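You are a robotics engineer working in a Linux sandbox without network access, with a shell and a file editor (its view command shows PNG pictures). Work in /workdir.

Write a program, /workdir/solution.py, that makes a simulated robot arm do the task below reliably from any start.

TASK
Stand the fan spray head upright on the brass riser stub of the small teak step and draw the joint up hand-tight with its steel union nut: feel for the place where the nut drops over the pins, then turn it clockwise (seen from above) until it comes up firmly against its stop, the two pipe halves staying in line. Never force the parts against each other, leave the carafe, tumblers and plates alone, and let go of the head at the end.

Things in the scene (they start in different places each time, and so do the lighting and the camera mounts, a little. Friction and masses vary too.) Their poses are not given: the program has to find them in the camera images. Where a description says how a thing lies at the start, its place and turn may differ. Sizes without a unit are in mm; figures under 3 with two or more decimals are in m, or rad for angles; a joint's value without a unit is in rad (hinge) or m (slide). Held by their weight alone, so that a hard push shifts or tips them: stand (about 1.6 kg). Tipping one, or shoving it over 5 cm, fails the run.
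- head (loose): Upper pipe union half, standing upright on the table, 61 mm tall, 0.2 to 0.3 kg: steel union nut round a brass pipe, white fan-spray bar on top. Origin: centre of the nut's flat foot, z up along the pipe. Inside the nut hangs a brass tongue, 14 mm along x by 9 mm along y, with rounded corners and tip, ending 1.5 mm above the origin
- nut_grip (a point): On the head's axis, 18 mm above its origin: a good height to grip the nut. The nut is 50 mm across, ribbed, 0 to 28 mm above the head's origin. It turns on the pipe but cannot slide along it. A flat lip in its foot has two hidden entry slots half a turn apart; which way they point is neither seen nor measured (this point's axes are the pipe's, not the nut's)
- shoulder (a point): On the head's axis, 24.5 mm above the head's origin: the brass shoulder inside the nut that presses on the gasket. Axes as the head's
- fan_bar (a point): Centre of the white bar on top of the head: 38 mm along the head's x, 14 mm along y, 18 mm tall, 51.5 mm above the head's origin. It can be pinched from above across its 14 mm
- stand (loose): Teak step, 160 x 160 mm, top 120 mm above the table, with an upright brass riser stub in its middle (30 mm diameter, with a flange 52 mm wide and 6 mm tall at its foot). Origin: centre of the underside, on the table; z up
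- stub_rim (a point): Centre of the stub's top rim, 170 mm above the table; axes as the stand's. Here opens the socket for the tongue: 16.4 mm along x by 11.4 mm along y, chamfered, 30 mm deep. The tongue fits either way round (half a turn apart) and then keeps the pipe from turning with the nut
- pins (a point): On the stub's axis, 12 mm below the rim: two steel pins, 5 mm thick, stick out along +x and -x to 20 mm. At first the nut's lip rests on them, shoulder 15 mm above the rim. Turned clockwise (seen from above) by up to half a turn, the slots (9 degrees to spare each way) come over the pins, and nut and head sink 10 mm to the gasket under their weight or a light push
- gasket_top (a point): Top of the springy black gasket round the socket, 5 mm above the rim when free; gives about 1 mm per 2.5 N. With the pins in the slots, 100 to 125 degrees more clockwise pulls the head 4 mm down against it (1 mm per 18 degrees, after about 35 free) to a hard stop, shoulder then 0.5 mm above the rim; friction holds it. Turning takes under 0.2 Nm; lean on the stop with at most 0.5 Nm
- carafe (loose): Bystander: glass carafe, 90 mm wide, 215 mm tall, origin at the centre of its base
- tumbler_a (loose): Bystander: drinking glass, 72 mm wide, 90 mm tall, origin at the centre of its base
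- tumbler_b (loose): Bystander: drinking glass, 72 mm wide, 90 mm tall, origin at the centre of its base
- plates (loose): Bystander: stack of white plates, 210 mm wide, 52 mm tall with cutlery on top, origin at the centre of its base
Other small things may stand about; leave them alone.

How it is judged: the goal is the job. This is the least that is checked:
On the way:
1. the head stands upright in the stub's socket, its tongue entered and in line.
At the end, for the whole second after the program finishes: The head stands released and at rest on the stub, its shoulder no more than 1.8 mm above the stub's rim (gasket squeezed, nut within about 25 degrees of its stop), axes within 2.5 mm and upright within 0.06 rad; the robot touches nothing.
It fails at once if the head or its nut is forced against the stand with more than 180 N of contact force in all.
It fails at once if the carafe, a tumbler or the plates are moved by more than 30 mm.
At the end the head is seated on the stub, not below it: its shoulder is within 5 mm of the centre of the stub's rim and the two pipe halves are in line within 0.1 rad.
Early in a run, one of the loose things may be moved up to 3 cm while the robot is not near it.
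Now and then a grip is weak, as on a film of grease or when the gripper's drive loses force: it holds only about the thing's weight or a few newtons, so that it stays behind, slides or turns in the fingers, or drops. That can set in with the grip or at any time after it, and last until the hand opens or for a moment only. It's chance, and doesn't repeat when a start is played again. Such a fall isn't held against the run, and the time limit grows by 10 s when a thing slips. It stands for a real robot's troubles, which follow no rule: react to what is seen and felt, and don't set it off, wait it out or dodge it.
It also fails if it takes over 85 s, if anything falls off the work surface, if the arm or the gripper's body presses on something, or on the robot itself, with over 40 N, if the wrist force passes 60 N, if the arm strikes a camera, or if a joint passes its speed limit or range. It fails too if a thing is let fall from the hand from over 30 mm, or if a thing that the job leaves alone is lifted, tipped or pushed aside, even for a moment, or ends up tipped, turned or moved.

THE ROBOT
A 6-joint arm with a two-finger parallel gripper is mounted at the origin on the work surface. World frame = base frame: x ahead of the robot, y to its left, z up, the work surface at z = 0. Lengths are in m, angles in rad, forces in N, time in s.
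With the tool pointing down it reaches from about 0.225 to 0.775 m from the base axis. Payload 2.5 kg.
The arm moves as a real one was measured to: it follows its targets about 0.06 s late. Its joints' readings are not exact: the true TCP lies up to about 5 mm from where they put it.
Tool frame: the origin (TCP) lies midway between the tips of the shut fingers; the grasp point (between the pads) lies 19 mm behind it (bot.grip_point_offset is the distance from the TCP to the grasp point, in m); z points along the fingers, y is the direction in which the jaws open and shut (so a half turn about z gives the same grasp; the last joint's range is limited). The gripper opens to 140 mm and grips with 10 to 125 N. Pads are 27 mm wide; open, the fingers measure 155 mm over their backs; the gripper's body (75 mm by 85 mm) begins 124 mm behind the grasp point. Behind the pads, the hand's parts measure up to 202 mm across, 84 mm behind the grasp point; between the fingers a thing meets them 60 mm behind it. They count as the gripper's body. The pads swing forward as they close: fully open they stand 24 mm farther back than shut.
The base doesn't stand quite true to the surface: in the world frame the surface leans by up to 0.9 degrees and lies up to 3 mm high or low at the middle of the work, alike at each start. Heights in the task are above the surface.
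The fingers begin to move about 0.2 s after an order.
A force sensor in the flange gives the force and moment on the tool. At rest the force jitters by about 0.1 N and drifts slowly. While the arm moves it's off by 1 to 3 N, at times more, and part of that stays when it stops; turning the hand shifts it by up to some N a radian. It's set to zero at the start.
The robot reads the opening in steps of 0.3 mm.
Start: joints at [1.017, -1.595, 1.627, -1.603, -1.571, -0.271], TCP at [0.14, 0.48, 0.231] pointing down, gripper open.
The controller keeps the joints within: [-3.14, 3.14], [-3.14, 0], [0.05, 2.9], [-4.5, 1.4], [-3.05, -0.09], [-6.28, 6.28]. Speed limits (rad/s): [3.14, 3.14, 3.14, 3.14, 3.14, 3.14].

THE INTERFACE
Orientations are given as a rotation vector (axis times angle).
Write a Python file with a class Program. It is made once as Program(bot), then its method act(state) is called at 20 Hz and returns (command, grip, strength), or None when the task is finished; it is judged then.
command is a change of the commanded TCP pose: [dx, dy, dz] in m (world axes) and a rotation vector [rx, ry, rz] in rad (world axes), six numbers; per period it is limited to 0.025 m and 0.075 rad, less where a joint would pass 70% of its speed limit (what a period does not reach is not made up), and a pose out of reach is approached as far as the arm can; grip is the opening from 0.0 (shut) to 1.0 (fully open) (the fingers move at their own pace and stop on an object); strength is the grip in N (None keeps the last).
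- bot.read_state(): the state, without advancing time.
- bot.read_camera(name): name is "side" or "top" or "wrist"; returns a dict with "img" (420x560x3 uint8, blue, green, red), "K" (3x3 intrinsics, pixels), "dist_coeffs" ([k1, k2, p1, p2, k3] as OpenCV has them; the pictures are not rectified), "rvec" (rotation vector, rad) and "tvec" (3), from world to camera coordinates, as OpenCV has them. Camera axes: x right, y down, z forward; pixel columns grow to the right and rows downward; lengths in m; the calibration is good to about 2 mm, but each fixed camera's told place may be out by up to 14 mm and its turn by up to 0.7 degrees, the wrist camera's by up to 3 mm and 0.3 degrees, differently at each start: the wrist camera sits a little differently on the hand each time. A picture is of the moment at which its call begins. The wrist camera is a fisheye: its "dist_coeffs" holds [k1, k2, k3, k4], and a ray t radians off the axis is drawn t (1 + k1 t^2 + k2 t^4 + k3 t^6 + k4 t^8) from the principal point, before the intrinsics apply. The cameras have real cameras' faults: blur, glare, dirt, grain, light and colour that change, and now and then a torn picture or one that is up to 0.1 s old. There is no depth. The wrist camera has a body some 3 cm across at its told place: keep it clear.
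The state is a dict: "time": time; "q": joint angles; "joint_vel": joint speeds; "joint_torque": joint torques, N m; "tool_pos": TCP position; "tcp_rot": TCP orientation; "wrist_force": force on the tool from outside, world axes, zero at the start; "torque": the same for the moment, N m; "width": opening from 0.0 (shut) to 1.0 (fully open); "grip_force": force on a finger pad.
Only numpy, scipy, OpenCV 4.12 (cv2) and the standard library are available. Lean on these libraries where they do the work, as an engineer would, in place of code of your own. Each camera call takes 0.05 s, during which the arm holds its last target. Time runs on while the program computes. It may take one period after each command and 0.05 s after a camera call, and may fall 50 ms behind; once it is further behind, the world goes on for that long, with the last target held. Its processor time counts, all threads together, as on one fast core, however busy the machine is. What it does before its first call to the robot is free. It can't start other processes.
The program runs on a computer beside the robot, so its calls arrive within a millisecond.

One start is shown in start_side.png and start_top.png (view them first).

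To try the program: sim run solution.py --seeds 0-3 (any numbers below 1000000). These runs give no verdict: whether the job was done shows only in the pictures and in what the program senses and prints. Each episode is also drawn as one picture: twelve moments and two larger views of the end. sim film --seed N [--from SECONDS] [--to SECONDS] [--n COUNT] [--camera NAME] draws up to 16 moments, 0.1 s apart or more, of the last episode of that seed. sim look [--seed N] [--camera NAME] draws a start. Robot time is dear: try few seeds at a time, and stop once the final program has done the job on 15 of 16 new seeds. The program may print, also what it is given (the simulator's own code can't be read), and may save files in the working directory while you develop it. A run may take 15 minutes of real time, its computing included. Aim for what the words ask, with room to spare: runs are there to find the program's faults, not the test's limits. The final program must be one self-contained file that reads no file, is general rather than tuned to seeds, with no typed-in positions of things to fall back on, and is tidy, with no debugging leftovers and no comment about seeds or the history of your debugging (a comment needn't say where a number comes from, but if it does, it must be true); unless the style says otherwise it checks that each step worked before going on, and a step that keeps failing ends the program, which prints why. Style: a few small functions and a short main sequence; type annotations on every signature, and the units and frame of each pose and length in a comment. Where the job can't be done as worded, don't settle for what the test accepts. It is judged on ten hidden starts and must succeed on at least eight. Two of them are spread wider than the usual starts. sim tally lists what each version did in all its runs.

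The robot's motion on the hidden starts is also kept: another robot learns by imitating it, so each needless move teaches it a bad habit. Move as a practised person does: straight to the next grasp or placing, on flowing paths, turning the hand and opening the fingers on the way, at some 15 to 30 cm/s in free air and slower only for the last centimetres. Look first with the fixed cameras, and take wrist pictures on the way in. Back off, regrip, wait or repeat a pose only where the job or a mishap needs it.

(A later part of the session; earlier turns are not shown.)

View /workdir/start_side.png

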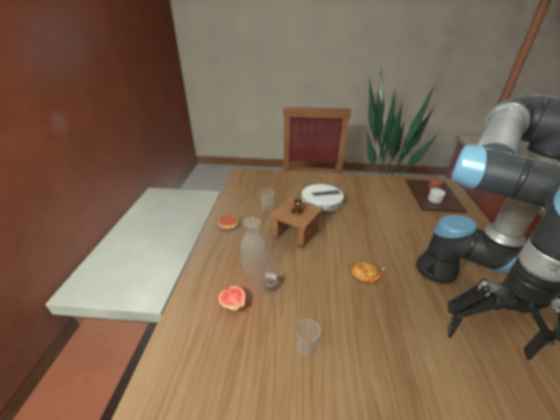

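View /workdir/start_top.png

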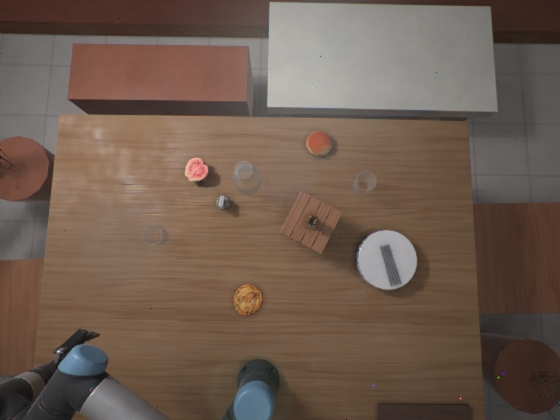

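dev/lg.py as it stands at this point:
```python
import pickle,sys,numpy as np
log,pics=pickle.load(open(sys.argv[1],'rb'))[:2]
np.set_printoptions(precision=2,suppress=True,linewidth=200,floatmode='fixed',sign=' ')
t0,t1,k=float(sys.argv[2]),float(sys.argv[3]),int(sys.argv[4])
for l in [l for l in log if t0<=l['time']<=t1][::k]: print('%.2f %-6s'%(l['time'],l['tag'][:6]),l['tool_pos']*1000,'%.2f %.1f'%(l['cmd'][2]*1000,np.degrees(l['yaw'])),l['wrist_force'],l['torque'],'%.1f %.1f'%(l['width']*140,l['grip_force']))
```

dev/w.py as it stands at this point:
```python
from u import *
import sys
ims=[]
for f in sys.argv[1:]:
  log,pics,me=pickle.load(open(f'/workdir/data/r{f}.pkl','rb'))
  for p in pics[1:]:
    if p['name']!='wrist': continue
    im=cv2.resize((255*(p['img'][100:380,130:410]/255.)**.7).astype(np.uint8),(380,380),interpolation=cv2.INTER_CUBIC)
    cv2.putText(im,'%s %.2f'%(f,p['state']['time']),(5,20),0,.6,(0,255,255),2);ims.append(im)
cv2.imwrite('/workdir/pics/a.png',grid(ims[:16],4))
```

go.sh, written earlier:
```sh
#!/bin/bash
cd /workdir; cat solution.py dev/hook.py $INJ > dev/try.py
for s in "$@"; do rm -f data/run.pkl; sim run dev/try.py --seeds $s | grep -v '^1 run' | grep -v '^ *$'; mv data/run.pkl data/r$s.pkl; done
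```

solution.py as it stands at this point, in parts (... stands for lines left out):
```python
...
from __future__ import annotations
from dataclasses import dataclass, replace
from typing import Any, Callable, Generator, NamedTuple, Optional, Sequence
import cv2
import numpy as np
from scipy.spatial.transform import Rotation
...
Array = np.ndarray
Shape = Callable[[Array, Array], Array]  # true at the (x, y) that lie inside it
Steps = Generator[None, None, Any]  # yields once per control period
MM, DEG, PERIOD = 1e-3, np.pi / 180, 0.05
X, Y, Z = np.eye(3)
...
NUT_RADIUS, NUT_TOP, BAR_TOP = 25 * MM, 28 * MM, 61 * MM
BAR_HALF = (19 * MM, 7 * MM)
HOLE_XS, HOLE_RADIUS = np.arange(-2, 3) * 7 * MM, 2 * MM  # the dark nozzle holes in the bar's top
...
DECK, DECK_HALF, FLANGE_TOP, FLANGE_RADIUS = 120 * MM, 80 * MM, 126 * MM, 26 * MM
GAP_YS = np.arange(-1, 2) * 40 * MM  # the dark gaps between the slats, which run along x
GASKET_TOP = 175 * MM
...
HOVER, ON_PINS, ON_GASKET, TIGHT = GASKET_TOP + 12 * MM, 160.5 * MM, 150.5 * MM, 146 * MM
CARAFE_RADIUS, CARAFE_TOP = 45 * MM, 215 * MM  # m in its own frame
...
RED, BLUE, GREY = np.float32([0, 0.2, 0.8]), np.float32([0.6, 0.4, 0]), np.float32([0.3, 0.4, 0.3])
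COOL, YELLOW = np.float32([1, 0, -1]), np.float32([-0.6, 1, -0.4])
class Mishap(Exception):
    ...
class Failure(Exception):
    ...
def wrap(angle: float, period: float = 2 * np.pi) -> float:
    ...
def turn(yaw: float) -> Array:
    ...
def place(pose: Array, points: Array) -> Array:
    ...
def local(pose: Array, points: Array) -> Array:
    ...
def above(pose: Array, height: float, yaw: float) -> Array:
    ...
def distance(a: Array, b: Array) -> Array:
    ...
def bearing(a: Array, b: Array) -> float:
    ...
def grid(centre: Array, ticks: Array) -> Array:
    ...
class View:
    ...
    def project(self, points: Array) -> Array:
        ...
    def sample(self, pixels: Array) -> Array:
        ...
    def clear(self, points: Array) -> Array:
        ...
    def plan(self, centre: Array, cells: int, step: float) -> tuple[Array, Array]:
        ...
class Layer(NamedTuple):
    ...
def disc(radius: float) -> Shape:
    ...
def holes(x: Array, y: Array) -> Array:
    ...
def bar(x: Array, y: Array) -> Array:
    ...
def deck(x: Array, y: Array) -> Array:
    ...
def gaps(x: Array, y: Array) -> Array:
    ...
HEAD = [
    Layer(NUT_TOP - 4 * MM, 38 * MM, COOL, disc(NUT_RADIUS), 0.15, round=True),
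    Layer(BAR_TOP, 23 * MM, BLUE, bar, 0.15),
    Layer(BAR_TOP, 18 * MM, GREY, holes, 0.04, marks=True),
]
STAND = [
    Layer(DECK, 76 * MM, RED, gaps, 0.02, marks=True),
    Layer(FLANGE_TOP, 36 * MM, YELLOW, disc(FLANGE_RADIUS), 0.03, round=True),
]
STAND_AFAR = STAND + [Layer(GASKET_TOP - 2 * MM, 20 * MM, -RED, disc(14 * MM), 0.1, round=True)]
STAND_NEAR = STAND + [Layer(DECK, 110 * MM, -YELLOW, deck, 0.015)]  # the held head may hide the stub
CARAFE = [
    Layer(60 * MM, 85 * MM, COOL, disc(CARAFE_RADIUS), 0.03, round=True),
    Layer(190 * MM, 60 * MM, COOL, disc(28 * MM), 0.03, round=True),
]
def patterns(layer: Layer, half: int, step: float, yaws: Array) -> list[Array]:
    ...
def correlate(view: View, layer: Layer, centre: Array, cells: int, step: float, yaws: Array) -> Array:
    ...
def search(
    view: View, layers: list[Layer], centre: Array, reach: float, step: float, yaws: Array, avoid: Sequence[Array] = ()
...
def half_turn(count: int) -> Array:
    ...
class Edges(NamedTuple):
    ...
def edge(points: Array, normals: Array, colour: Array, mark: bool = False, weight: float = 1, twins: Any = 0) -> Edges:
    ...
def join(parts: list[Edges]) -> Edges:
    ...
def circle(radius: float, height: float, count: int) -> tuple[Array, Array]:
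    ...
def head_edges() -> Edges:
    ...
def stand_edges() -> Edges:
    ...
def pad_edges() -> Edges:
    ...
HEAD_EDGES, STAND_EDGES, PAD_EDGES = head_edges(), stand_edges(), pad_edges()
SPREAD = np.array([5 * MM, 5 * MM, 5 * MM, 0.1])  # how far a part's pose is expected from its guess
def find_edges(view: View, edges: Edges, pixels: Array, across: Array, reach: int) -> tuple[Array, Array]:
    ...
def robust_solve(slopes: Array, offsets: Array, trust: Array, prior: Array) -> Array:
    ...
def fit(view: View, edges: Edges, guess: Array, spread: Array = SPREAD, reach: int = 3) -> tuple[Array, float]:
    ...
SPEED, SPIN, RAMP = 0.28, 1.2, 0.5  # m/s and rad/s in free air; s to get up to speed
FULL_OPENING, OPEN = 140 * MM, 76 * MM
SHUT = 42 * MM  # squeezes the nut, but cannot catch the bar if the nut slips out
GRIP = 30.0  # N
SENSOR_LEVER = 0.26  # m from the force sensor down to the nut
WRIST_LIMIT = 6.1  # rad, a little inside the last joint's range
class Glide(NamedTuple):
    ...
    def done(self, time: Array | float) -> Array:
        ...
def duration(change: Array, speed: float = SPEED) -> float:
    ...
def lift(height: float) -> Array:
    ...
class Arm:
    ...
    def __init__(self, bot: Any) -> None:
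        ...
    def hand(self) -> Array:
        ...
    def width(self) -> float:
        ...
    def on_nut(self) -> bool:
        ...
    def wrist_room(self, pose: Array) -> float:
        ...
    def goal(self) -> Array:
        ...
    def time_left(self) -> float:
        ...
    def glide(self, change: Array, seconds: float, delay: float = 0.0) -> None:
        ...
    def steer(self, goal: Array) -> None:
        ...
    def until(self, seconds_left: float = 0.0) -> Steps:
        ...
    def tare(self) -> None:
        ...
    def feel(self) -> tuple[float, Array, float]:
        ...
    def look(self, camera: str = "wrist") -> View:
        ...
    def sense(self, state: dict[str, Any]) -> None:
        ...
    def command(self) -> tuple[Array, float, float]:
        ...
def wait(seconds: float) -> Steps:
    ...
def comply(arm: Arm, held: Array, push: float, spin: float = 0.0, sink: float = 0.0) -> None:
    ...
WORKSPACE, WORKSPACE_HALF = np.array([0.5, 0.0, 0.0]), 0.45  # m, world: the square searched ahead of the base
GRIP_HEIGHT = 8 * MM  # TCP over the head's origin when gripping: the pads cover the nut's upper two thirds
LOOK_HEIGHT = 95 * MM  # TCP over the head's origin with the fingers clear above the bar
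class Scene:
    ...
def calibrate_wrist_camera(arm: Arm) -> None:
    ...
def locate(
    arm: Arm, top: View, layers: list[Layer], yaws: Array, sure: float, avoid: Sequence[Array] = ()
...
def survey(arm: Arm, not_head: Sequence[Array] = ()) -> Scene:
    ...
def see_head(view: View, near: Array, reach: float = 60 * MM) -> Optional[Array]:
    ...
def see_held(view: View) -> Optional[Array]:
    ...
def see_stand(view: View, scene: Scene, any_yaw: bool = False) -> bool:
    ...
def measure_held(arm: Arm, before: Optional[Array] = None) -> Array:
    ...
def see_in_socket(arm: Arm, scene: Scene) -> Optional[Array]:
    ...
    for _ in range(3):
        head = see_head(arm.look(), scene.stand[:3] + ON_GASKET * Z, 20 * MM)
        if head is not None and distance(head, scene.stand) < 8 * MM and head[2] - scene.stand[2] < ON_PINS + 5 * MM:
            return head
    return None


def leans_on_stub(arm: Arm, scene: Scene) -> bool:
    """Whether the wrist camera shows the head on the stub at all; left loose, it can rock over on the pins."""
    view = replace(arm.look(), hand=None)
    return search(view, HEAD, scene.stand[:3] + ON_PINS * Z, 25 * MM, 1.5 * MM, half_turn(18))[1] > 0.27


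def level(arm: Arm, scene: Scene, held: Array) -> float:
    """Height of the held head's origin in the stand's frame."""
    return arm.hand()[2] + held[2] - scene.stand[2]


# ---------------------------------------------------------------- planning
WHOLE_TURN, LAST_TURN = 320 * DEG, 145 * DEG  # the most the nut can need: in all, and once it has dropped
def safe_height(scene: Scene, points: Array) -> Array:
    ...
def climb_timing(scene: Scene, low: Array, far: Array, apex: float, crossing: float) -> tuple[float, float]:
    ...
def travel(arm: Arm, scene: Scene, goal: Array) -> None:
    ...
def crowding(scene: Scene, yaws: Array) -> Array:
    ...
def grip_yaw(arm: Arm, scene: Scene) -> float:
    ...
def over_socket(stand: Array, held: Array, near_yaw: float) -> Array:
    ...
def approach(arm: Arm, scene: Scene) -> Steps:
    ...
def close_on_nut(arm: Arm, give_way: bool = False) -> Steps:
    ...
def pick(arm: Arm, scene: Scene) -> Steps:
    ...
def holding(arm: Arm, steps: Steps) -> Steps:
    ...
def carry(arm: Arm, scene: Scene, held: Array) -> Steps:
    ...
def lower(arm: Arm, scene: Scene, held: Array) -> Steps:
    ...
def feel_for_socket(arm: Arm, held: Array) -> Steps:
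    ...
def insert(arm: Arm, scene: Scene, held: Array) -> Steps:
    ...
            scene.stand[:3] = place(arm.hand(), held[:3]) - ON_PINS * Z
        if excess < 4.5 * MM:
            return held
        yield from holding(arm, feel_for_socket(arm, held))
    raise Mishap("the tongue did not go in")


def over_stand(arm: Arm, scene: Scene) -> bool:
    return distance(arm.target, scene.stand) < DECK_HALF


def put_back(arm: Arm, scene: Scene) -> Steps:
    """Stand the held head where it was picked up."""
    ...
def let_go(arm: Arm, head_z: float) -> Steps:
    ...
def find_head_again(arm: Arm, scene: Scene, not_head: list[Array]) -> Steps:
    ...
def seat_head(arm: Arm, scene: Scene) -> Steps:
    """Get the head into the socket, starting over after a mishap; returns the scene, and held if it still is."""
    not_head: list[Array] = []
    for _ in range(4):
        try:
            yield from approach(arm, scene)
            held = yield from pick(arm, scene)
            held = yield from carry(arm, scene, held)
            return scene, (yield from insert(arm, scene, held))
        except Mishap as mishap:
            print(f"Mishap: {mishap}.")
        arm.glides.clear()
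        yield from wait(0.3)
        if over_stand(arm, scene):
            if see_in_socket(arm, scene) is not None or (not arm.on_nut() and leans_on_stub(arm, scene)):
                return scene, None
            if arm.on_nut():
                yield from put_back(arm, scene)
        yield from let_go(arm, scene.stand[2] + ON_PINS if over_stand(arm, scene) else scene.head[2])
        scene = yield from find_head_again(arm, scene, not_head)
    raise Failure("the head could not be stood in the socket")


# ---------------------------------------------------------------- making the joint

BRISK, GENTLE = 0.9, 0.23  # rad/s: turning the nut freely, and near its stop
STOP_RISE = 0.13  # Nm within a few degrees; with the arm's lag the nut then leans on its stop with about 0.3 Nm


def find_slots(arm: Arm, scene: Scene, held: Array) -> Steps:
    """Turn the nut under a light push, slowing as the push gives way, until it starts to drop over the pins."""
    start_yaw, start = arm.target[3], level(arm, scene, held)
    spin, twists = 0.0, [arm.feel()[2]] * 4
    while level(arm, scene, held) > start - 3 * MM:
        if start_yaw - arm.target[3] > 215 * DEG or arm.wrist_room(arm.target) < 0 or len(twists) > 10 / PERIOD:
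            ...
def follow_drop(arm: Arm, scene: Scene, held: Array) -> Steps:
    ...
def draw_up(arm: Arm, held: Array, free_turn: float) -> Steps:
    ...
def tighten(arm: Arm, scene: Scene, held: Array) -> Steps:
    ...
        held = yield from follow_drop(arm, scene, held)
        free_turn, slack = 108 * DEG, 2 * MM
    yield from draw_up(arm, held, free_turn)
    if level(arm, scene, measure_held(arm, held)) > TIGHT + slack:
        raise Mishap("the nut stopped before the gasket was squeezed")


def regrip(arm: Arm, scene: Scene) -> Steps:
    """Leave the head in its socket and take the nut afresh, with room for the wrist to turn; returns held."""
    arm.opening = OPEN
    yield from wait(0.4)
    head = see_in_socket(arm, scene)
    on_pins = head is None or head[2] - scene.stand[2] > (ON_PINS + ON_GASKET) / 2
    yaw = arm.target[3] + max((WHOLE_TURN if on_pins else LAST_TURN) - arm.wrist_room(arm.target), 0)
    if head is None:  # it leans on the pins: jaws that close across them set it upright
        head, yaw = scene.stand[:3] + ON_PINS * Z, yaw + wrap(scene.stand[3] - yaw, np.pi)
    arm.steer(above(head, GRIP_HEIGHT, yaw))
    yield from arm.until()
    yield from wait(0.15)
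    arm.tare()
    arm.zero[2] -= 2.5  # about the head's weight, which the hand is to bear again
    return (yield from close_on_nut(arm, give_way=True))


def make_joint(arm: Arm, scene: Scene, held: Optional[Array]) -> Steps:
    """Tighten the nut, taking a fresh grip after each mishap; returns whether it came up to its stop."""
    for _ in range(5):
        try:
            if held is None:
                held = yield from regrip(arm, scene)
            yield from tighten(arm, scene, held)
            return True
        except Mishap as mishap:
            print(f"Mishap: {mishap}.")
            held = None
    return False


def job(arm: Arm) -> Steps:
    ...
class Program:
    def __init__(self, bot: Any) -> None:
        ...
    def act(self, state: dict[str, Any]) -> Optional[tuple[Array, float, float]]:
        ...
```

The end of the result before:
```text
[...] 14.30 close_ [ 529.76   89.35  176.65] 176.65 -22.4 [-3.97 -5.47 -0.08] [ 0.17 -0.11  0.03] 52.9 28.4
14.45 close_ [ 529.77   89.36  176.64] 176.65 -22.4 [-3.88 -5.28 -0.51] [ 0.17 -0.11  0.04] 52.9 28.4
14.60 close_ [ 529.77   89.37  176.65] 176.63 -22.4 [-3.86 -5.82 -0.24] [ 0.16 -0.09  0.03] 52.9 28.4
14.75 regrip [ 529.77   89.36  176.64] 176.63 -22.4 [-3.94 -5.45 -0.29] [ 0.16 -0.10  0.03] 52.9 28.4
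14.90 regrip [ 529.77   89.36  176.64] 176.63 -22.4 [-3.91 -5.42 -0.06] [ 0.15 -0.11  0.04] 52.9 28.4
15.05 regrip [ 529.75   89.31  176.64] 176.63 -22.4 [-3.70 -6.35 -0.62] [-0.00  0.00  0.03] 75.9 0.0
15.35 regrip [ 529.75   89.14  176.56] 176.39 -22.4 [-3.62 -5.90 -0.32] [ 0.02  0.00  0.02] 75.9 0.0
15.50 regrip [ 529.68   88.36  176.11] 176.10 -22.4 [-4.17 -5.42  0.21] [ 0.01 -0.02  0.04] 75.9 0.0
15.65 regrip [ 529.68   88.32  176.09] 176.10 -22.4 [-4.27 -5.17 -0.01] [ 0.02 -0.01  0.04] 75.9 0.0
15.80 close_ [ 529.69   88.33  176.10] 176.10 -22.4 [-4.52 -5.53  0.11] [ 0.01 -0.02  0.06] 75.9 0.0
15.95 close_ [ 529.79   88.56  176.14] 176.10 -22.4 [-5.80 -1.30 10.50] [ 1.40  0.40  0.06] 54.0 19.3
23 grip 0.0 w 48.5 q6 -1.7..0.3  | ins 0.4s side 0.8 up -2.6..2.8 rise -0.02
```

```bash
cd /workdir && python3 - <<'E'
s=open('solution.py').read()
a=s.index('def leans_on_stub'); b=s.index('def level(')
s=s[:a]+'''def see_lean(arm: Arm, scene: Scene) -> Optional[float]:
    """How far along the stand's y the top of a loose head has rocked over on the pins; None if it is not there."""
    view = replace(arm.look(), hand=None)
    head, score = search(view, HEAD, scene.stand[:3] + ON_PINS * Z, 25 * MM, 1.5 * MM, half_turn(18))
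    return local(scene.stand, head[:3])[1] if score > 0.25 else None


'''+s[b:]
s=s.replace("(not arm.on_nut() and leans_on_stub(arm, scene))","(not arm.on_nut() and see_lean(arm, scene) is not None)")
s=s.replace('''    if head is None:  # it leans on the pins: jaws that close across them set it upright
        head, yaw = scene.stand[:3] + ON_PINS * Z, yaw + wrap(scene.stand[3] - yaw, np.pi)
''','''    lean = (see_lean(arm, scene) if on_pins else None) or 0.0
    if head is None or abs(lean) > 4 * MM:  # close across the pins, off centre so that one pad first sets it upright
        head, yaw = place(scene.stand, ON_PINS * Z - 0.2 * lean * Y), yaw + wrap(scene.stand[3] - yaw, np.pi)
''')
open('solution.py','w').write(s)
E
INJ=dev/iG.py dev/go.sh 23; python3 dev/lg.py data/r23.pkl 9.8 14 3; cat dev/iC.py dev/iH.py | grep TAG,
```

```text
seed 23: ran (26.21 s, 0.06 s of it while the program computed)
  peaks (forces smoothed over 0.04 s; joint_speed as a share of its limit): {'wrist_N': 10.46, 'joint_speed': 0.38}
  printed:
       S 0.53 0.72 [ 542.7   96.9    1.3 -391.6]   H 0.32 0.50 None
       S 0.56 0.48 [ 527.9   89.8   -0.8 -391.2]   H 0.54 0.95 [   0.    -3.8 -111.2]   H 0.51 0.81 [ 1.6 -0.  -7.2]   H 0.45 0.81 [ 1.8  0.1 -6.8]
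       S 0.48 0.55 [ 528.4   88.9    5.1 -388.3]   H 0.41 0.80 [ 1.7 -0.  -7.2]
       S 0.39 0.93 [ 529.7   88.3    7.6 -391.5]Mishap: the head slipped out of the fingers.
       H 0.37 0.64 None   H 0.36 0.66 None   H 0.36 0.67 [ 17.5   3.8 -29.1]   H 0.36 0.64 None   H 0.36 0.64 None   H 0.38 0.64 NoneMishap: the fingers did not close firmly on the nut.
       H 0.28 0.42 None   H 0.28 0.41 None   H 0.29 0.42 NoneMishap: the fingers did not close firmly on the nut.
       H 0.28 0.44 None   H 0.28 0.34 None   H 0.28 0.33 NoneMishap: the fingers did not close firmly on the nut.
       H 0.29 0.31 None   H 0.29 0.42 None   H 0.29 0.31 NoneMishap: the fingers did not close firmly on the nut.
       H 0.29 0.45 None   H 0.28 0.44 None   H 0.29 0.48 NoneMishap: the fingers did not close firmly on the nut.
    Stopped: the nut could not be drawn up to its stop.
seed 23 drawn, picture: /workdir/pics/film_58_23.png
9.81 regrip [ 529.02   86.52  176.10] 176.10 -22.4 [-5.14 -6.24  0.55] [ 0.03 -0.01  0.06] 75.9 0.0
9.96 close_ [ 529.01   86.52  176.10] 176.10 -22.4 [-5.17 -6.41  0.64] [ 0.03 -0.02  0.07] 75.9 0.0
10.11 close_ [ 529.49   87.57  176.41] 176.10 -22.4 [ 0.21  9.98  7.63] [ 4.00 -0.97  0.04] 54.0 9.4
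10.26 close_ [ 529.35   86.99  176.68] 176.54 -22.4 [-3.35 -5.15  1.70] [ 0.25 -0.30  0.04] 52.1 29.1
10.41 close_ [ 529.34   87.00  176.75] 176.66 -22.4 [-3.40 -5.27  1.24] [ 0.19 -0.25  0.05] 52.1 29.0
10.56 close_ [ 529.34   86.99  176.78] 176.71 -22.4 [-3.42 -5.69  0.90] [ 0.17 -0.23  0.04] 52.1 28.9
10.71 close_ [ 529.34   86.99  176.79] 176.74 -22.4 [-3.55 -5.86  0.50] [ 0.17 -0.21  0.05] 52.1 28.9
10.86 close_ [ 529.35   86.99  176.79] 176.75 -22.4 [-3.93 -5.51  0.46] [ 0.17 -0.19  0.04] 52.1 28.9
11.01 close_ [ 529.35   86.99  176.79] 176.75 -22.4 [-3.78 -5.63  0.68] [ 0.16 -0.18  0.05] 52.1 28.9
11.16 close_ [ 529.36   86.98  176.81] 176.75 -22.4 [-3.59 -5.64  0.52] [ 0.17 -0.18  0.04] 52.1 28.9
11.31 close_ [ 529.36   86.99  176.81] 176.76 -22.4 [-3.63 -5.55  0.46] [ 0.16 -0.19  0.04] 52.1 28.9
11.46 close_ [ 529.36   86.98  176.81] 176.76 -22.4 [-3.31 -5.80  0.30] [ 0.16 -0.18  0.04] 52.1 28.9
11.61 close_ [ 529.36   86.98  176.80] 176.77 -22.4 [-3.61 -5.69  0.73] [ 0.18 -0.18  0.04] 52.1 28.9
11.76 close_ [ 529.36   86.98  176.82] 176.79 -22.4 [-3.33 -5.88  0.29] [ 0.15 -0.19  0.05] 52.1 28.9
11.91 regrip [ 529.35   86.99  176.82] 176.79 -22.4 [-3.23 -5.81  0.54] [ 0.16 -0.19  0.04] 52.1 28.9
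12.06 regrip [ 529.27   86.94  176.75] 176.79 -22.4 [-3.53 -5.76  0.58] [ 0.03 -0.00  0.02] 62.2 0.0
12.21 regrip [ 529.29   86.93  176.79] 176.79 -22.4 [-3.83 -5.99  0.56] [ 0.03 -0.03  0.03] 75.9 0.0
12.56 regrip [ 529.36   87.18  176.50] 176.18 -22.4 [-3.69 -5.72  0.23] [ 0.00 -0.01  0.03] 75.9 0.0
12.71 regrip [ 529.40   87.50  176.08] 176.10 -22.4 [-3.54 -5.65  0.24] [ 0.01  0.00  0.01] 75.9 0.0
12.86 close_ [ 529.42   87.48  176.10] 176.10 -22.4 [-3.39 -5.55 -0.01] [-0.00 -0.01  0.03] 75.9 0.0
13.01 close_ [ 529.42   87.49  176.09] 176.10 -22.4 [-3.36 -5.49 -0.17] [ 0.02 -0.00  0.03] 75.9 0.0
13.16 close_ [ 529.45   87.28  176.28] 176.20 -22.4 [-4.71 -6.52  3.05] [-0.40  0.30  0.05] 52.6 28.9
13.31 close_ [ 529.36   87.14  176.45] 176.42 -22.4 [-3.62 -6.81  1.10] [-0.33  0.06  0.01] 52.6 28.7
13.46 close_ [ 529.33   87.09  176.51] 176.52 -22.4 [-3.87 -6.50  0.60] [-0.23  0.02  0.02] 52.6 28.6
13.61 close_ [ 529.33   87.07  176.54] 176.54 -22.4 [-3.91 -6.54 -0.13] [-0.19  0.02  0.04] 52.6 28.6
13.76 close_ [ 529.32   87.06  176.52] 176.52 -22.4 [-4.03 -6.40  0.24] [-0.17  0.04  0.03] 52.6 28.6
13.91 close_ [ 529.32   87.06  176.52] 176.52 -22.4 [-3.92 -6.75  0.27] [-0.15  0.03  0.03] 52.6 28.6
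TAG,N,DUR,W='find_slots',6,999,53
TAG,N,DUR,W='insert',8,5,53
```

```bash
cd /workdir && cp dev/v_before_comply.py solution.py && python3 - <<'E'
s=open('solution.py').read()
a=s.index('def regrip'); b=s.index('def make_joint')
s=s[:a]+'''def scoop(arm: Arm, height: float) -> Steps:
    """Rise while narrowing the jaws to the nut's width, so that a pad lifts the low side of a leaning head."""
    openings = np.linspace(OPEN, 2 * NUT_RADIUS, 22)
    for arm.opening in openings:
        arm.glide(lift(height / len(openings)), PERIOD, delay=0.15)  # the fingers answer later than the arm
        yield
    yield from arm.until()


def regrip(arm: Arm, scene: Scene) -> Steps:
    """Leave the head in its socket and take the nut afresh, with room for the wrist to turn; returns held."""
    arm.opening = OPEN
    yield from wait(0.4)
    head = see_in_socket(arm, scene)
    on_pins = head is None or head[2] - scene.stand[2] > (ON_PINS + ON_GASKET) / 2
    yaw = arm.target[3] + max((WHOLE_TURN if on_pins else LAST_TURN) - arm.wrist_room(arm.target), 0)
    if on_pins:  # the head rocks on them, so the jaws close across them
        head, yaw = scene.stand[:3] + (ON_PINS - SCOOP) * Z, yaw + wrap(scene.stand[3] - yaw, np.pi)
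    arm.steer(above(head, GRIP_HEIGHT, yaw))
    yield from arm.until()
    yield from wait(0.15)
    arm.tare()
    arm.zero[2] -= 2.5  # about the head's weight, which the hand is to bear again
    if on_pins:
        yield from scoop(arm)
    return (yield from close_on_nut(arm))


'''+s[b:]
s=s.replace('def scoop(arm: Arm, height: float)','def scoop(arm: Arm)').replace('lift(height / len(openings))','lift(SCOOP / len(openings))')
s=s.replace('''    for arm.opening in openings:
''','''    for opening in openings:
        arm.opening = opening
''')
s=s.replace('''about 0.3 Nm
''','''about 0.3 Nm
SCOOP = 14 * MM  # how far the hand rises while it closes on a head that rests on the pins
''')
open('solution.py','w').write(s)
E
INJ=dev/iG.py dev/go.sh 23; python3 dev/lg.py data/r23.pkl 9.8 14 2; python3 dev/w.py 23
```

```text
seed 23: ran (26.0 s, 0.15 s of it while the program computed)
  peaks (forces smoothed over 0.04 s; joint_speed as a share of its limit): {'wrist_N': 5.7, 'joint_speed': 0.38}
  printed:
       S 0.53 0.70 [ 542.4   97.1    1.8 -392.3]   H 0.35 0.56 None
       S 0.56 0.43 [ 527.5   90.    -0.2 -392.2]   H 0.54 0.95 [  -0.1   -3.8 -111.5]   H 0.51 0.86 [ 1.7  0.  -6.9]   H 0.46 0.81 [ 2.   0.1 -6.3]
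       S 0.51 0.60 [ 528.6   88.7    5.1 -390.7]   H 0.41 0.78 [ 1.6 -0.  -7.3]
       S 0.39 0.96 [ 529.7   88.3    7.9 -391.1]Mishap: the head slipped out of the fingers.
       H 0.34 0.66 None   H 0.37 0.66 [ 18.4   4.2 -30.1]   H 0.37 0.66 [ 18.4   4.1 -30. ]   H 0.35 0.67 [ 20.4  -2.7 -32.3]   H 0.35 0.67 [ 20.4  -2.7 -32.4]   H 0.35 0.67 [ 20.4  -2.7 -32.3]   H 0.28 0.41 None   H 0.29 0.45 None   H 0.28 0.45 NoneMishap: the head is not seen between the fingers.
       H 0.28 0.36 None   H 0.29 0.36 None   H 0.29 0.34 None   H 0.30 0.50 None   H 0.29 0.50 None   H 0.29 0.52 NoneMishap: the head is not seen between the fingers.
       H 0.30 0.44 None   H 0.29 0.39 None   H 0.29 0.41 NoneMishap: the fingers did not close firmly on the nut.
       H 0.29 0.39 None   H 0.29 0.39 None   H 0.28 0.41 NoneMishap: the fingers did not close firmly on the nut.
       H 0.29 0.38 None   H 0.29 0.42 None   H 0.30 0.42 NoneMishap: the fingers did not close firmly on the nut.
    Stopped: the nut could not be drawn up to its stop.
seed 23 drawn, picture: /workdir/pics/film_59_23.png
9.80 regrip [ 529.73   88.34  162.39] 162.39 -22.4 [-4.98 -6.33  0.47] [ 0.01 -0.02  0.07] 75.9 0.0
9.90 scoop  [ 529.73   88.35  162.39] 162.39 -22.4 [-5.20 -6.36  0.40] [ 0.02 -0.02  0.07] 75.9 0.0
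10.00 scoop  [ 529.74   88.34  162.39] 162.39 -22.4 [-4.96 -5.87  0.50] [ 0.01 -0.02  0.06] 75.9 0.0
10.10 scoop  [ 529.68   88.35  162.91] 163.66 -22.4 [-4.08 -6.14  0.27] [ 0.02 -0.01  0.06] 75.9 0.0
10.20 scoop  [ 529.73   88.34  164.21] 164.94 -22.4 [-4.13 -5.58  0.96] [ 0.03 -0.02  0.05] 73.4 0.0
10.30 scoop  [ 529.74   88.33  165.49] 166.21 -22.4 [-4.16 -6.57 -0.37] [ 0.01 -0.00  0.02] 71.0 0.0
10.40 scoop  [ 529.73   88.34  166.76] 167.48 -22.4 [-3.92 -5.65 -0.47] [-0.00 -0.01  0.03] 68.5 0.0
10.50 scoop  [ 529.73   88.35  168.03] 168.75 -22.4 [-4.02 -5.21 -0.23] [ 0.01  0.01  0.04] 66.0 0.0
10.60 scoop  [ 529.73   88.34  169.31] 170.03 -22.4 [-4.32 -6.07 -0.24] [ 0.02 -0.01  0.06] 63.6 0.0
10.70 scoop  [ 529.73   88.36  170.58] 171.30 -22.4 [-4.79 -5.52  0.27] [ 0.03 -0.03  0.06] 61.1 0.0
10.80 scoop  [ 529.82   88.50  171.92] 172.57 -22.4 [-4.25 -5.03 -0.72] [ 0.36 -0.16  0.05] 58.6 0.6
10.90 scoop  [ 529.87   88.56  173.25] 173.85 -22.4 [-3.46 -4.71  0.50] [ 0.44 -0.20  0.04] 56.2 0.7
11.00 scoop  [ 529.94   88.68  174.58] 175.12 -22.4 [-2.71 -3.97  0.91] [ 0.75 -0.35 -0.01] 53.7 1.2
11.10 scoop  [ 529.83   88.79  175.69] 176.39 -22.4 [-2.59 -3.42 -3.93] [ 1.14 -0.53  0.01] 51.8 11.8
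11.20 close_ [ 529.75   88.84  176.21] 176.39 -22.4 [-2.77 -2.98 -3.31] [ 1.22 -0.55  0.01] 50.7 22.0
11.45 regrip [ 529.73   88.85  176.21] 176.39 -22.4 [-2.49 -2.69 -2.61] [ 1.23 -0.52  0.01] 50.1 30.1
11.55 regrip [ 529.73   88.86  176.22] 176.39 -22.4 [-2.76 -2.83 -2.11] [ 1.24 -0.51  0.02] 50.1 30.1
11.65 regrip [ 529.73   88.39  176.34] 176.39 -22.4 [-4.54 -6.19 -0.00] [ 0.01 -0.01  0.03] 72.6 0.0
11.75 regrip [ 529.73   88.35  176.38] 176.39 -22.4 [-3.99 -5.94 -0.23] [ 0.02  0.00  0.03] 75.9 0.0
12.00 regrip [ 529.84   88.33  175.83] 173.65 -22.4 [-4.28 -6.24  1.14] [ 0.02 -0.01  0.02] 75.9 0.0
12.10 regrip [ 529.94   88.33  170.11] 165.13 -22.4 [-5.04 -4.86  0.10] [ 0.02 -0.02  0.07] 75.9 0.0
12.20 regrip [ 529.54   88.36  163.26] 162.39 -22.4 [-5.16 -5.98 -0.84] [ 0.02 -0.02  0.05] 75.9 0.0
12.30 regrip [ 529.63   88.35  162.24] 162.39 -22.4 [-5.08 -5.79 -0.41] [ 0.00  0.01  0.04] 75.9 0.0
12.40 scoop  [ 529.72   88.34  162.36] 162.39 -22.4 [-4.55 -5.54 -0.11] [ 0.00 -0.01  0.04] 75.9 0.0
12.50 scoop  [ 529.73   88.34  162.38] 162.39 -22.4 [-4.57 -5.81 -0.45] [-0.01  0.00  0.05] 75.9 0.0
12.60 scoop  [ 529.69   88.35  162.91] 163.66 -22.4 [-3.88 -5.70 -0.82] [ 0.00  0.01  0.02] 75.9 0.0
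12.70 scoop  [ 529.73   88.34  164.21] 164.94 -22.4 [-4.61 -5.95 -0.39] [ 0.00 -0.01  0.06] 73.4 0.0
12.80 scoop  [ 529.73   88.34  165.48] 166.21 -22.4 [-4.12 -5.58 -0.46] [-0.00  0.00  0.04] 71.0 0.0
12.90 scoop  [ 529.74   88.35  166.77] 167.48 -22.4 [-4.86 -5.64 -0.43] [-0.02 -0.00  0.07] 68.5 0.0
13.00 scoop  [ 529.74   88.34  168.04] 168.75 -22.4 [-4.59 -5.72 -0.01] [ 0.02 -0.01  0.06] 66.0 0.0
13.10 scoop  [ 529.73   88.34  169.31] 170.03 -22.4 [-5.06 -4.96 -0.90] [-0.01 -0.00  0.06] 63.6 0.0
13.20 scoop  [ 529.76   88.42  170.59] 171.30 -22.4 [-4.74 -4.85 -0.10] [ 0.20 -0.09  0.05] 61.1 0.3
13.30 scoop  [ 529.87   88.61  171.96] 172.57 -22.4 [-3.36 -4.49  0.25] [ 0.57 -0.24  0.02] 58.6 0.9
13.40 scoop  [ 529.97   88.80  173.32] 173.85 -22.4 [-3.86 -3.62  0.89] [ 1.04 -0.41  0.03] 56.2 1.6
13.50 scoop  [ 529.98   88.91  174.60] 175.12 -22.4 [-3.24 -3.37 -0.72] [ 1.22 -0.62  0.03] 54.0 5.1
13.60 scoop  [ 529.71   88.83  175.51] 176.39 -22.4 [-2.81 -2.93 -4.42] [ 1.11 -0.47  0.03] 52.1 22.7
13.70 close_ [ 529.73   88.83  176.20] 176.39 -22.4 [-3.07 -2.72 -4.18] [ 1.12 -0.49  0.04] 51.5 29.0
13.95 regrip [ 529.74   88.82  176.21] 176.39 -22.4 [-3.27 -3.42 -3.51] [ 1.13 -0.55  0.04] 51.5 29.0
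```

View /workdir/pics/a.png

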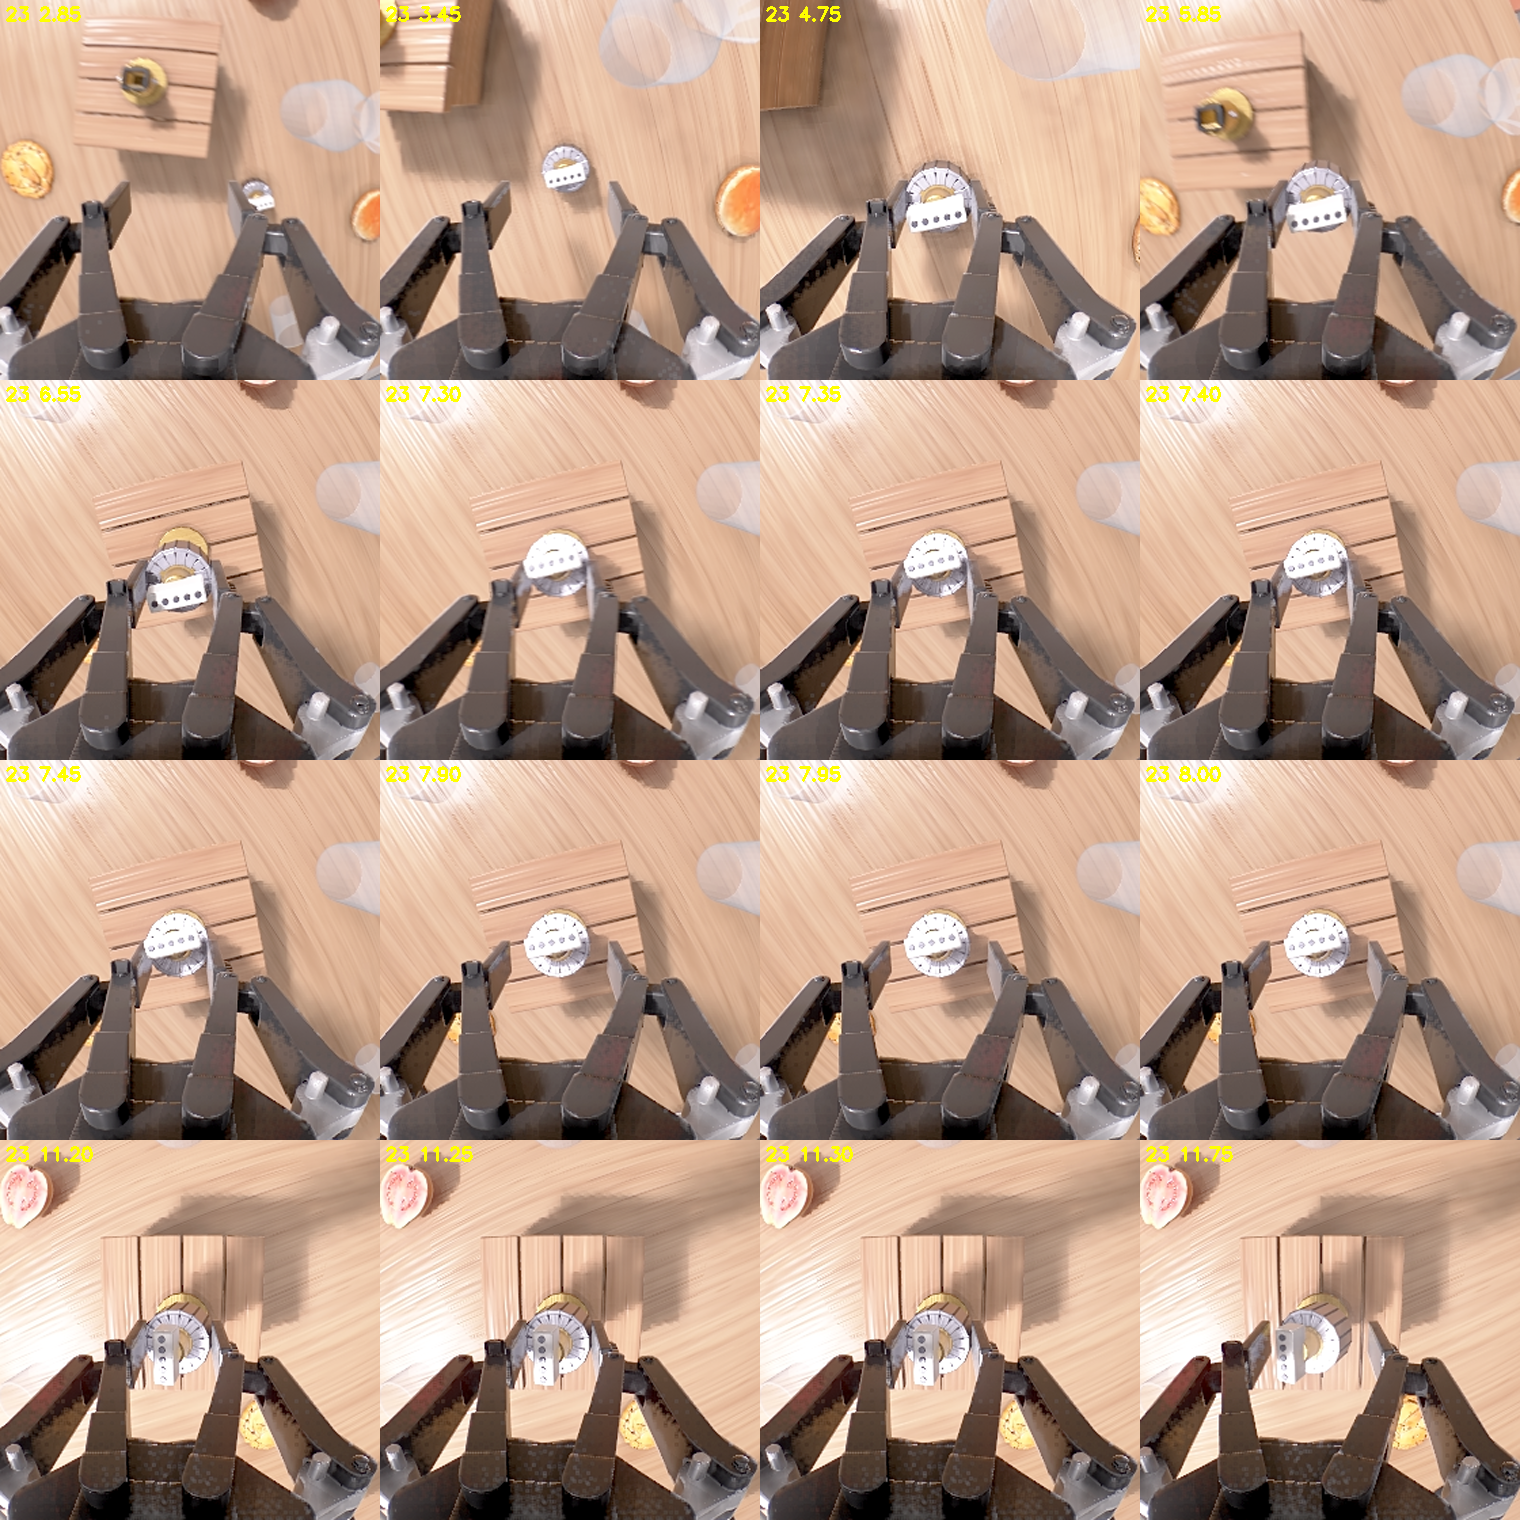

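```bash
cd /workdir && cp dev/v_before_comply.py solution.py && python3 - <<'E'
s=open('solution.py').read()
a=s.index('def over_stand'); b=s.index('# ---------------------------------------------------------------- making the joint')
s=s[:a]+s[b:]
a=s.index('def regrip'); b=s.index('class Program')
s=s[:a]+'''def open_fingers(arm: Arm) -> Steps:
    arm.opening = OPEN
    for _ in range(20):
        yield
        if arm.width() > 2 * NUT_RADIUS + 10 * MM:
            return
    raise Failure("the fingers do not open")


def let_go(arm: Arm, head_z: float) -> Steps:
    """Open the fingers and lift them clear of a head whose origin is at this world height."""
    yield from open_fingers(arm)
    arm.steer(arm.target + lift(max(head_z + LOOK_HEIGHT - arm.target[2], 0)))
    yield from arm.until()


# ---------------------------------------------------------------- after a mishap


def surround(arm: Arm, head: Array, yaw: float) -> Steps:
    """Bring the open fingers round the nut of a head on the stub, and tare there."""
    yield from open_fingers(arm)
    arm.steer(above(head, GRIP_HEIGHT, yaw))
    yield from arm.until()
    yield from wait(0.15)
    arm.tare()
    arm.zero[2] -= 2.5  # about the head's weight, which the hand is to bear again


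def regrip(arm: Arm, scene: Scene, head: Array) -> Steps:
    """Take the nut of a head in the socket afresh, with room for the wrist to turn; returns held."""
    on_pins = head[2] - scene.stand[2] > (ON_PINS + ON_GASKET) / 2
    unwind = max((WHOLE_TURN if on_pins else LAST_TURN) - arm.wrist_room(arm.target), 0)
    yield from surround(arm, head, arm.target[3] + unwind)
    return (yield from close_on_nut(arm))


def lift_out(arm: Arm, scene: Scene) -> Steps:
    """Draw the held head gently up off the stub; returns whether it came free."""
    for _ in range(90):
        if arm.target[2] > scene.stand[2] + HOVER + 20 * MM:
            return True
        comply(arm, np.zeros(4), push=0, sink=-15 * MM if arm.feel()[0] > -5 else 0)
        yield
    return False


def put_back(arm: Arm, scene: Scene) -> Steps:
    """Stand the held head where it was picked up."""
    travel(arm, scene, above(scene.head, 30 * MM, arm.target[3]))
    yield from arm.until()
    arm.tare()
    while arm.feel()[0] < 4 and arm.target[2] > scene.head[2]:
        comply(arm, np.zeros(4), push=5, sink=12 * MM)
        yield


def check_stub(arm: Arm, scene: Scene) -> Steps:
    """Returns the head's pose if it stands in the socket; one that leans or has not entered goes back on the table."""
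    if not arm.on_nut() or see_in_socket(arm, scene) is not None:
        yield from open_fingers(arm)
        yield from wait(0.3)
        head = see_in_socket(arm, scene)
        if head is not None or not leans_on_stub(arm, scene):
            return head
        across_pins = arm.target[3] + wrap(scene.stand[3] - arm.target[3], np.pi)
        yield from surround(arm, scene.stand + lift(ON_PINS), across_pins)
        arm.opening = SHUT
        yield from wait(0.5)
    if not (yield from lift_out(arm, scene)):
        return scene.stand + lift(ON_GASKET)  # the pins hold it down
    yield from put_back(arm, scene)
    return None


def find_head_again(arm: Arm, scene: Scene, not_head: list[Array]) -> Steps:
    """Look for the loose head where it stood and under the hand, else with the fixed cameras; returns the scene."""
    view = arm.look()
    for near in (scene.head, np.append(view.hand[:2], scene.head[2])):
        head = see_head(view, near)
        if head is not None:
            return replace(scene, head=head)
    not_head.append(scene.head)
    travel(arm, scene, arm.home)
    yield from arm.until()
    return survey(arm, not_head)


def over_stand(arm: Arm, scene: Scene) -> bool:
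    return distance(arm.target, scene.stand) < DECK_HALF


def recover(arm: Arm, scene: Scene, not_head: list[Array]) -> Steps:
    """Stop and find out where the head is; returns the scene, and the head's pose if it stands in the socket."""
    arm.glides.clear()
    yield from wait(0.3)
    in_socket = (yield from check_stub(arm, scene)) if over_stand(arm, scene) else None
    if in_socket is None:
        yield from let_go(arm, scene.stand[2] + ON_PINS if over_stand(arm, scene) else scene.head[2])
        scene = yield from find_head_again(arm, scene, not_head)
    return scene, in_socket


# ---------------------------------------------------------------- the job

ATTEMPTS = 5


def seat_head(arm: Arm, scene: Scene) -> Steps:
    """Take the head from the table into the socket; returns held."""
    yield from approach(arm, scene)
    held = yield from pick(arm, scene)
    held = yield from carry(arm, scene, held)
    return (yield from insert(arm, scene, held))


def job(arm: Arm) -> Steps:
    calibrate_wrist_camera(arm)
    scene, in_socket, not_head = survey(arm), None, []
    for _ in range(ATTEMPTS):
        try:
            held = yield from seat_head(arm, scene) if in_socket is None else regrip(arm, scene, in_socket)
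            yield from tighten(arm, scene, held)
            break
        except Mishap as mishap:
            print(f"Mishap: {mishap}.")
            scene, in_socket = yield from recover(arm, scene, not_head)
    else:
        raise Failure(f"the joint is not made after {ATTEMPTS} attempts")
    yield from let_go(arm, arm.target[2] - GRIP_HEIGHT)
    if see_in_socket(arm, scene) is None:
        raise Failure("the released head is not seen on the stub")
    print("Done: the nut is drawn up to its stop and the head is released.")


'''+s[b:]
open('solution.py','w').write(s)
E
awk 'length>120' solution.py; sed "s/^TAG,N,DUR,W=.*/TAG,N,DUR,W='find_slots',1,999,53/" dev/iC.py > dev/iJ.py
INJ=dev/iG.py dev/go.sh 23; INJ=dev/iJ.py dev/go.sh 27; python3 dev/lg.py data/r23.pkl 9.8 14 3
```

```text
seed 23: ran (30.99 s, 0.09 s of it while the program computed)
  peaks (forces smoothed over 0.04 s; joint_speed as a share of its limit): {'wrist_N': 8.29, 'joint_speed': 0.38}
  printed:
       S 0.53 0.68 [ 542.4   97.1    1.2 -391.7]   H 0.32 0.50 None
       S 0.57 0.50 [ 527.8   89.8   -0.6 -391.5]   H 0.54 0.94 [   0.    -3.8 -111.3]   H 0.51 0.81 [ 1.6 -0.  -7.3]   H 0.44 0.81 [ 2.   0.1 -6.3]
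       S 0.47 0.60 [ 528.5   88.7    5.4 -388. ]   H 0.42 0.80 [ 1.6 -0.  -7.3]
       S 0.39 0.96 [ 529.7   88.3    7.5 -391.3]Mishap: the head slipped out of the fingers.
       H 0.36 0.66 [ 18.2   3.7 -31.4]   H 0.37 0.66 [ 18.2   3.7 -31.4]   H 0.37 0.64 None   H 0.51 0.97 [ -0.6  -3.1 -93.9]
       S 0.43 0.33 [ 527.2   75.8    7.5 -321.5]   H 0.55 0.94 [ -1.3  -0.6 -95.9]
       S 0.47 0.33 [ 529.7   85.8    7.5 -391.3]   H 0.55 0.98 [  0.6   0.  -94. ]   H 0.47 0.86 [ 0.8 -0.  -9.4]   H 0.49 0.83 [ 1.  0. -9.]
       S 0.52 0.55 [ 527.8   87.4    5.  -391.3]   H 0.49 0.81 [ 0.9 -0.  -9.3]
       S 0.41 1.00 [ 529.1   86.5    5.5 -393.3]   H 0.49 0.84 [ 0.9 -0.  -9.3]   H 0.37 0.86 [ 0.9 -0.  -9.2]
       stop after 127 deg, sank 2.5, twist 0.00
       H 0.43 0.84 [  0.7   0.1 -10.6]
       level 160.5 -> 146.7, turned 177
       H 0.44 0.98 [  1.7  -0.3 -96.4]Done: the nut is drawn up to its stop and the head is released.
seed 23 drawn, picture: /workdir/pics/film_60_23.png
seed 27: ran (32.63 s, 0.08 s of it while the program computed)
  peaks (forces smoothed over 0.04 s; joint_speed as a share of its limit): {'wrist_N': 10.4, 'joint_speed': 0.29}
  printed:
       S 0.23 0.21 [ 656.  -210.     0.  -209.4]   H 0.57 0.84 [  84.8  -77.2 -221.4]
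       S 0.26 0.04 [ 656.  -210.     0.  -209.4]   H 0.57 0.95 [  -0.7   -0.5 -111.5]   H 0.48 0.91 [-1.1 -0.2 -9.8]   H 0.45 0.88 [-1.1 -0.1 -9.8]
       S 0.49 0.72 [ 648.5 -210.4    1.9 -186. ]   H 0.44 0.88 [-1.1 -0.1 -9.9]
       S 0.41 1.00 [ 648.2 -209.9    3.  -171.3]   H 0.45 0.88 [-0.7 -0.1 -9.1]   H 0.46 0.70 [-0.1 -5.1 -0.3]Mishap: the nut did not go down to the gasket.
       H 0.32 0.48 None   H 0.32 0.52 None   H 0.32 0.45 None   H 0.51 0.97 [  0.1   4.9 -94.6]
       S 0.28 0.23 [ 655.7 -219.9    1.5 -171.3]   H 0.53 0.97 [  0.3   5.  -94.2]
       S 0.26 0.19 [ 655.7 -219.9    1.5 -171.3]   H 0.55 0.97 [  0.5   4.5 -93.7]   H 0.45 0.89 [-1.  -0.2 -9.4]   H 0.50 0.86 [-0.9 -0.1 -9. ]
       S 0.54 0.77 [ 649.  -209.     3.3 -185.9]   H 0.47 0.86 [-1.  -0.1 -9.4]
       S 0.39 1.00 [ 648.4 -209.     2.8 -176.4]   H 0.47 0.88 [-0.8 -0.1 -9.1]   H 0.49 0.89 [-0.7  0.  -8.9]
       stop after 126 deg, sank 3.2, twist 0.36
       H 0.51 0.86 [-0.5  0.1 -8. ]
       level 160.5 -> 146.7, turned 202
       H 0.55 0.86 [ -0.7   0.6 -95.2]Done: the nut is drawn up to its stop and the head is released.
seed 27 drawn, picture: /workdir/pics/film_61_27.png
9.84 surrou [ 529.69   88.29  176.03] 176.04 -22.4 [-5.10 -5.93  0.46] [ 0.02 -0.02  0.08] 75.9 0.0
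9.99 check_ [ 529.68   88.29  176.03] 176.04 -22.4 [-5.25 -5.94  0.33] [ 0.03 -0.01  0.06] 75.9 0.0
10.14 check_ [ 529.69   88.28  176.03] 176.04 -22.4 [-5.22 -5.73 -0.09] [ 0.01 -0.03  0.06] 66.0 0.0
10.29 check_ [ 530.11   88.82  176.50] 176.04 -22.4 [-2.61 -2.05  4.58] [ 1.43 -0.57  0.06] 52.1 28.7
10.44 lift_o [ 530.03   88.85  176.59] 177.02 -22.4 [-2.90 -2.22  2.33] [ 1.15 -0.56  0.04] 52.1 28.4
10.59 lift_o [ 529.68   88.84  178.40] 179.45 -22.4 [-4.52 -4.89 -2.35] [ 0.35 -0.14  0.06] 52.1 28.5
10.74 lift_o [ 529.66   88.87  180.60] 181.66 -22.4 [-5.38 -5.43 -2.73] [ 0.19 -0.08  0.06] 52.1 28.6
10.89 lift_o [ 529.64   88.80  182.76] 183.81 -22.4 [-3.80 -6.24 -3.08] [ 0.05  0.00  0.03] 52.1 28.6
11.04 lift_o [ 529.65   88.80  184.90] 185.96 -22.4 [-4.08 -5.65 -2.91] [ 0.02 -0.01  0.03] 52.1 28.6
11.19 lift_o [ 529.64   88.80  187.06] 188.14 -22.4 [-4.56 -6.26 -2.63] [ 0.07  0.03  0.05] 52.1 28.6
11.34 lift_o [ 529.56   88.93  189.16] 190.33 -22.4 [-5.00 -4.92 -3.47] [ 0.41  0.02  0.03] 52.1 28.5
11.49 lift_o [ 529.59   89.03  191.31] 192.44 -22.4 [-4.15 -5.45 -3.32] [ 0.37 -0.01  0.02] 52.1 28.7
11.64 lift_o [ 529.60   89.09  193.47] 194.61 -22.4 [-4.00 -5.25 -2.84] [ 0.28  0.01  0.05] 52.1 28.7
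11.79 lift_o [ 529.65   89.02  195.71] 196.79 -22.4 [-4.03 -6.13 -2.51] [ 0.01 -0.02  0.03] 52.1 28.8
11.94 lift_o [ 529.66   89.01  197.93] 199.02 -22.4 [-4.74 -5.89 -2.72] [ 0.02 -0.02  0.04] 52.1 28.8
12.09 lift_o [ 529.66   89.01  200.14] 201.21 -22.4 [-4.28 -5.26 -2.34] [ 0.01 -0.00  0.05] 52.1 28.8
12.24 lift_o [ 529.66   89.00  202.35] 203.40 -22.4 [-5.13 -5.86 -3.29] [-0.01 -0.00  0.04] 52.1 28.8
12.39 lift_o [ 529.66   89.01  204.49] 205.56 -22.4 [-4.40 -5.91 -2.78] [-0.01  0.01  0.05] 52.1 28.8
12.54 lift_o [ 529.66   89.01  206.68] 207.74 -22.4 [-3.35 -5.73 -3.17] [-0.02  0.02  0.03] 52.1 28.8
12.69 lift_o [ 529.67   89.00  208.85] 209.91 -22.4 [-3.85 -5.93 -3.14] [-0.02  0.00  0.05] 52.1 28.8
12.84 lift_o [ 529.66   89.01  211.02] 212.08 -22.4 [-4.59 -5.52 -3.28] [-0.00  0.00  0.06] 52.1 28.8
12.99 lift_o [ 529.66   89.01  213.19] 214.23 -22.4 [-4.46 -5.74 -3.54] [-0.01  0.01  0.04] 52.1 28.8
13.14 put_ba [ 529.82   88.80  214.73] 214.94 -22.4 [-4.95 -4.77 -3.21] [ 0.06  0.02  0.06] 52.1 28.8
13.29 put_ba [ 533.02   83.45  214.77] 214.94 -22.4 [-5.76 -5.35 -2.47] [ 0.23  0.11  0.04] 52.1 28.8
13.44 put_ba [ 544.99   63.54  214.84] 214.94 -22.4 [-5.76 -4.30 -3.32] [ 0.17  0.12  0.08] 52.1 28.8
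13.59 put_ba [ 564.78   30.54  213.91] 211.96 -22.4 [-3.65 -7.06 -2.68] [-0.01  0.02  0.05] 52.1 28.8
13.74 put_ba [586.47  -5.70 202.76] 194.13 -22.4 [-4.62 -4.46 -1.56] [-0.01 -0.01  0.06] 52.1 28.8
13.89 put_ba [607.97 -41.80 173.46] 158.82 -22.4 [-5.13 -6.16 -1.19] [-0.02 -0.01  0.07] 52.1 28.8
```

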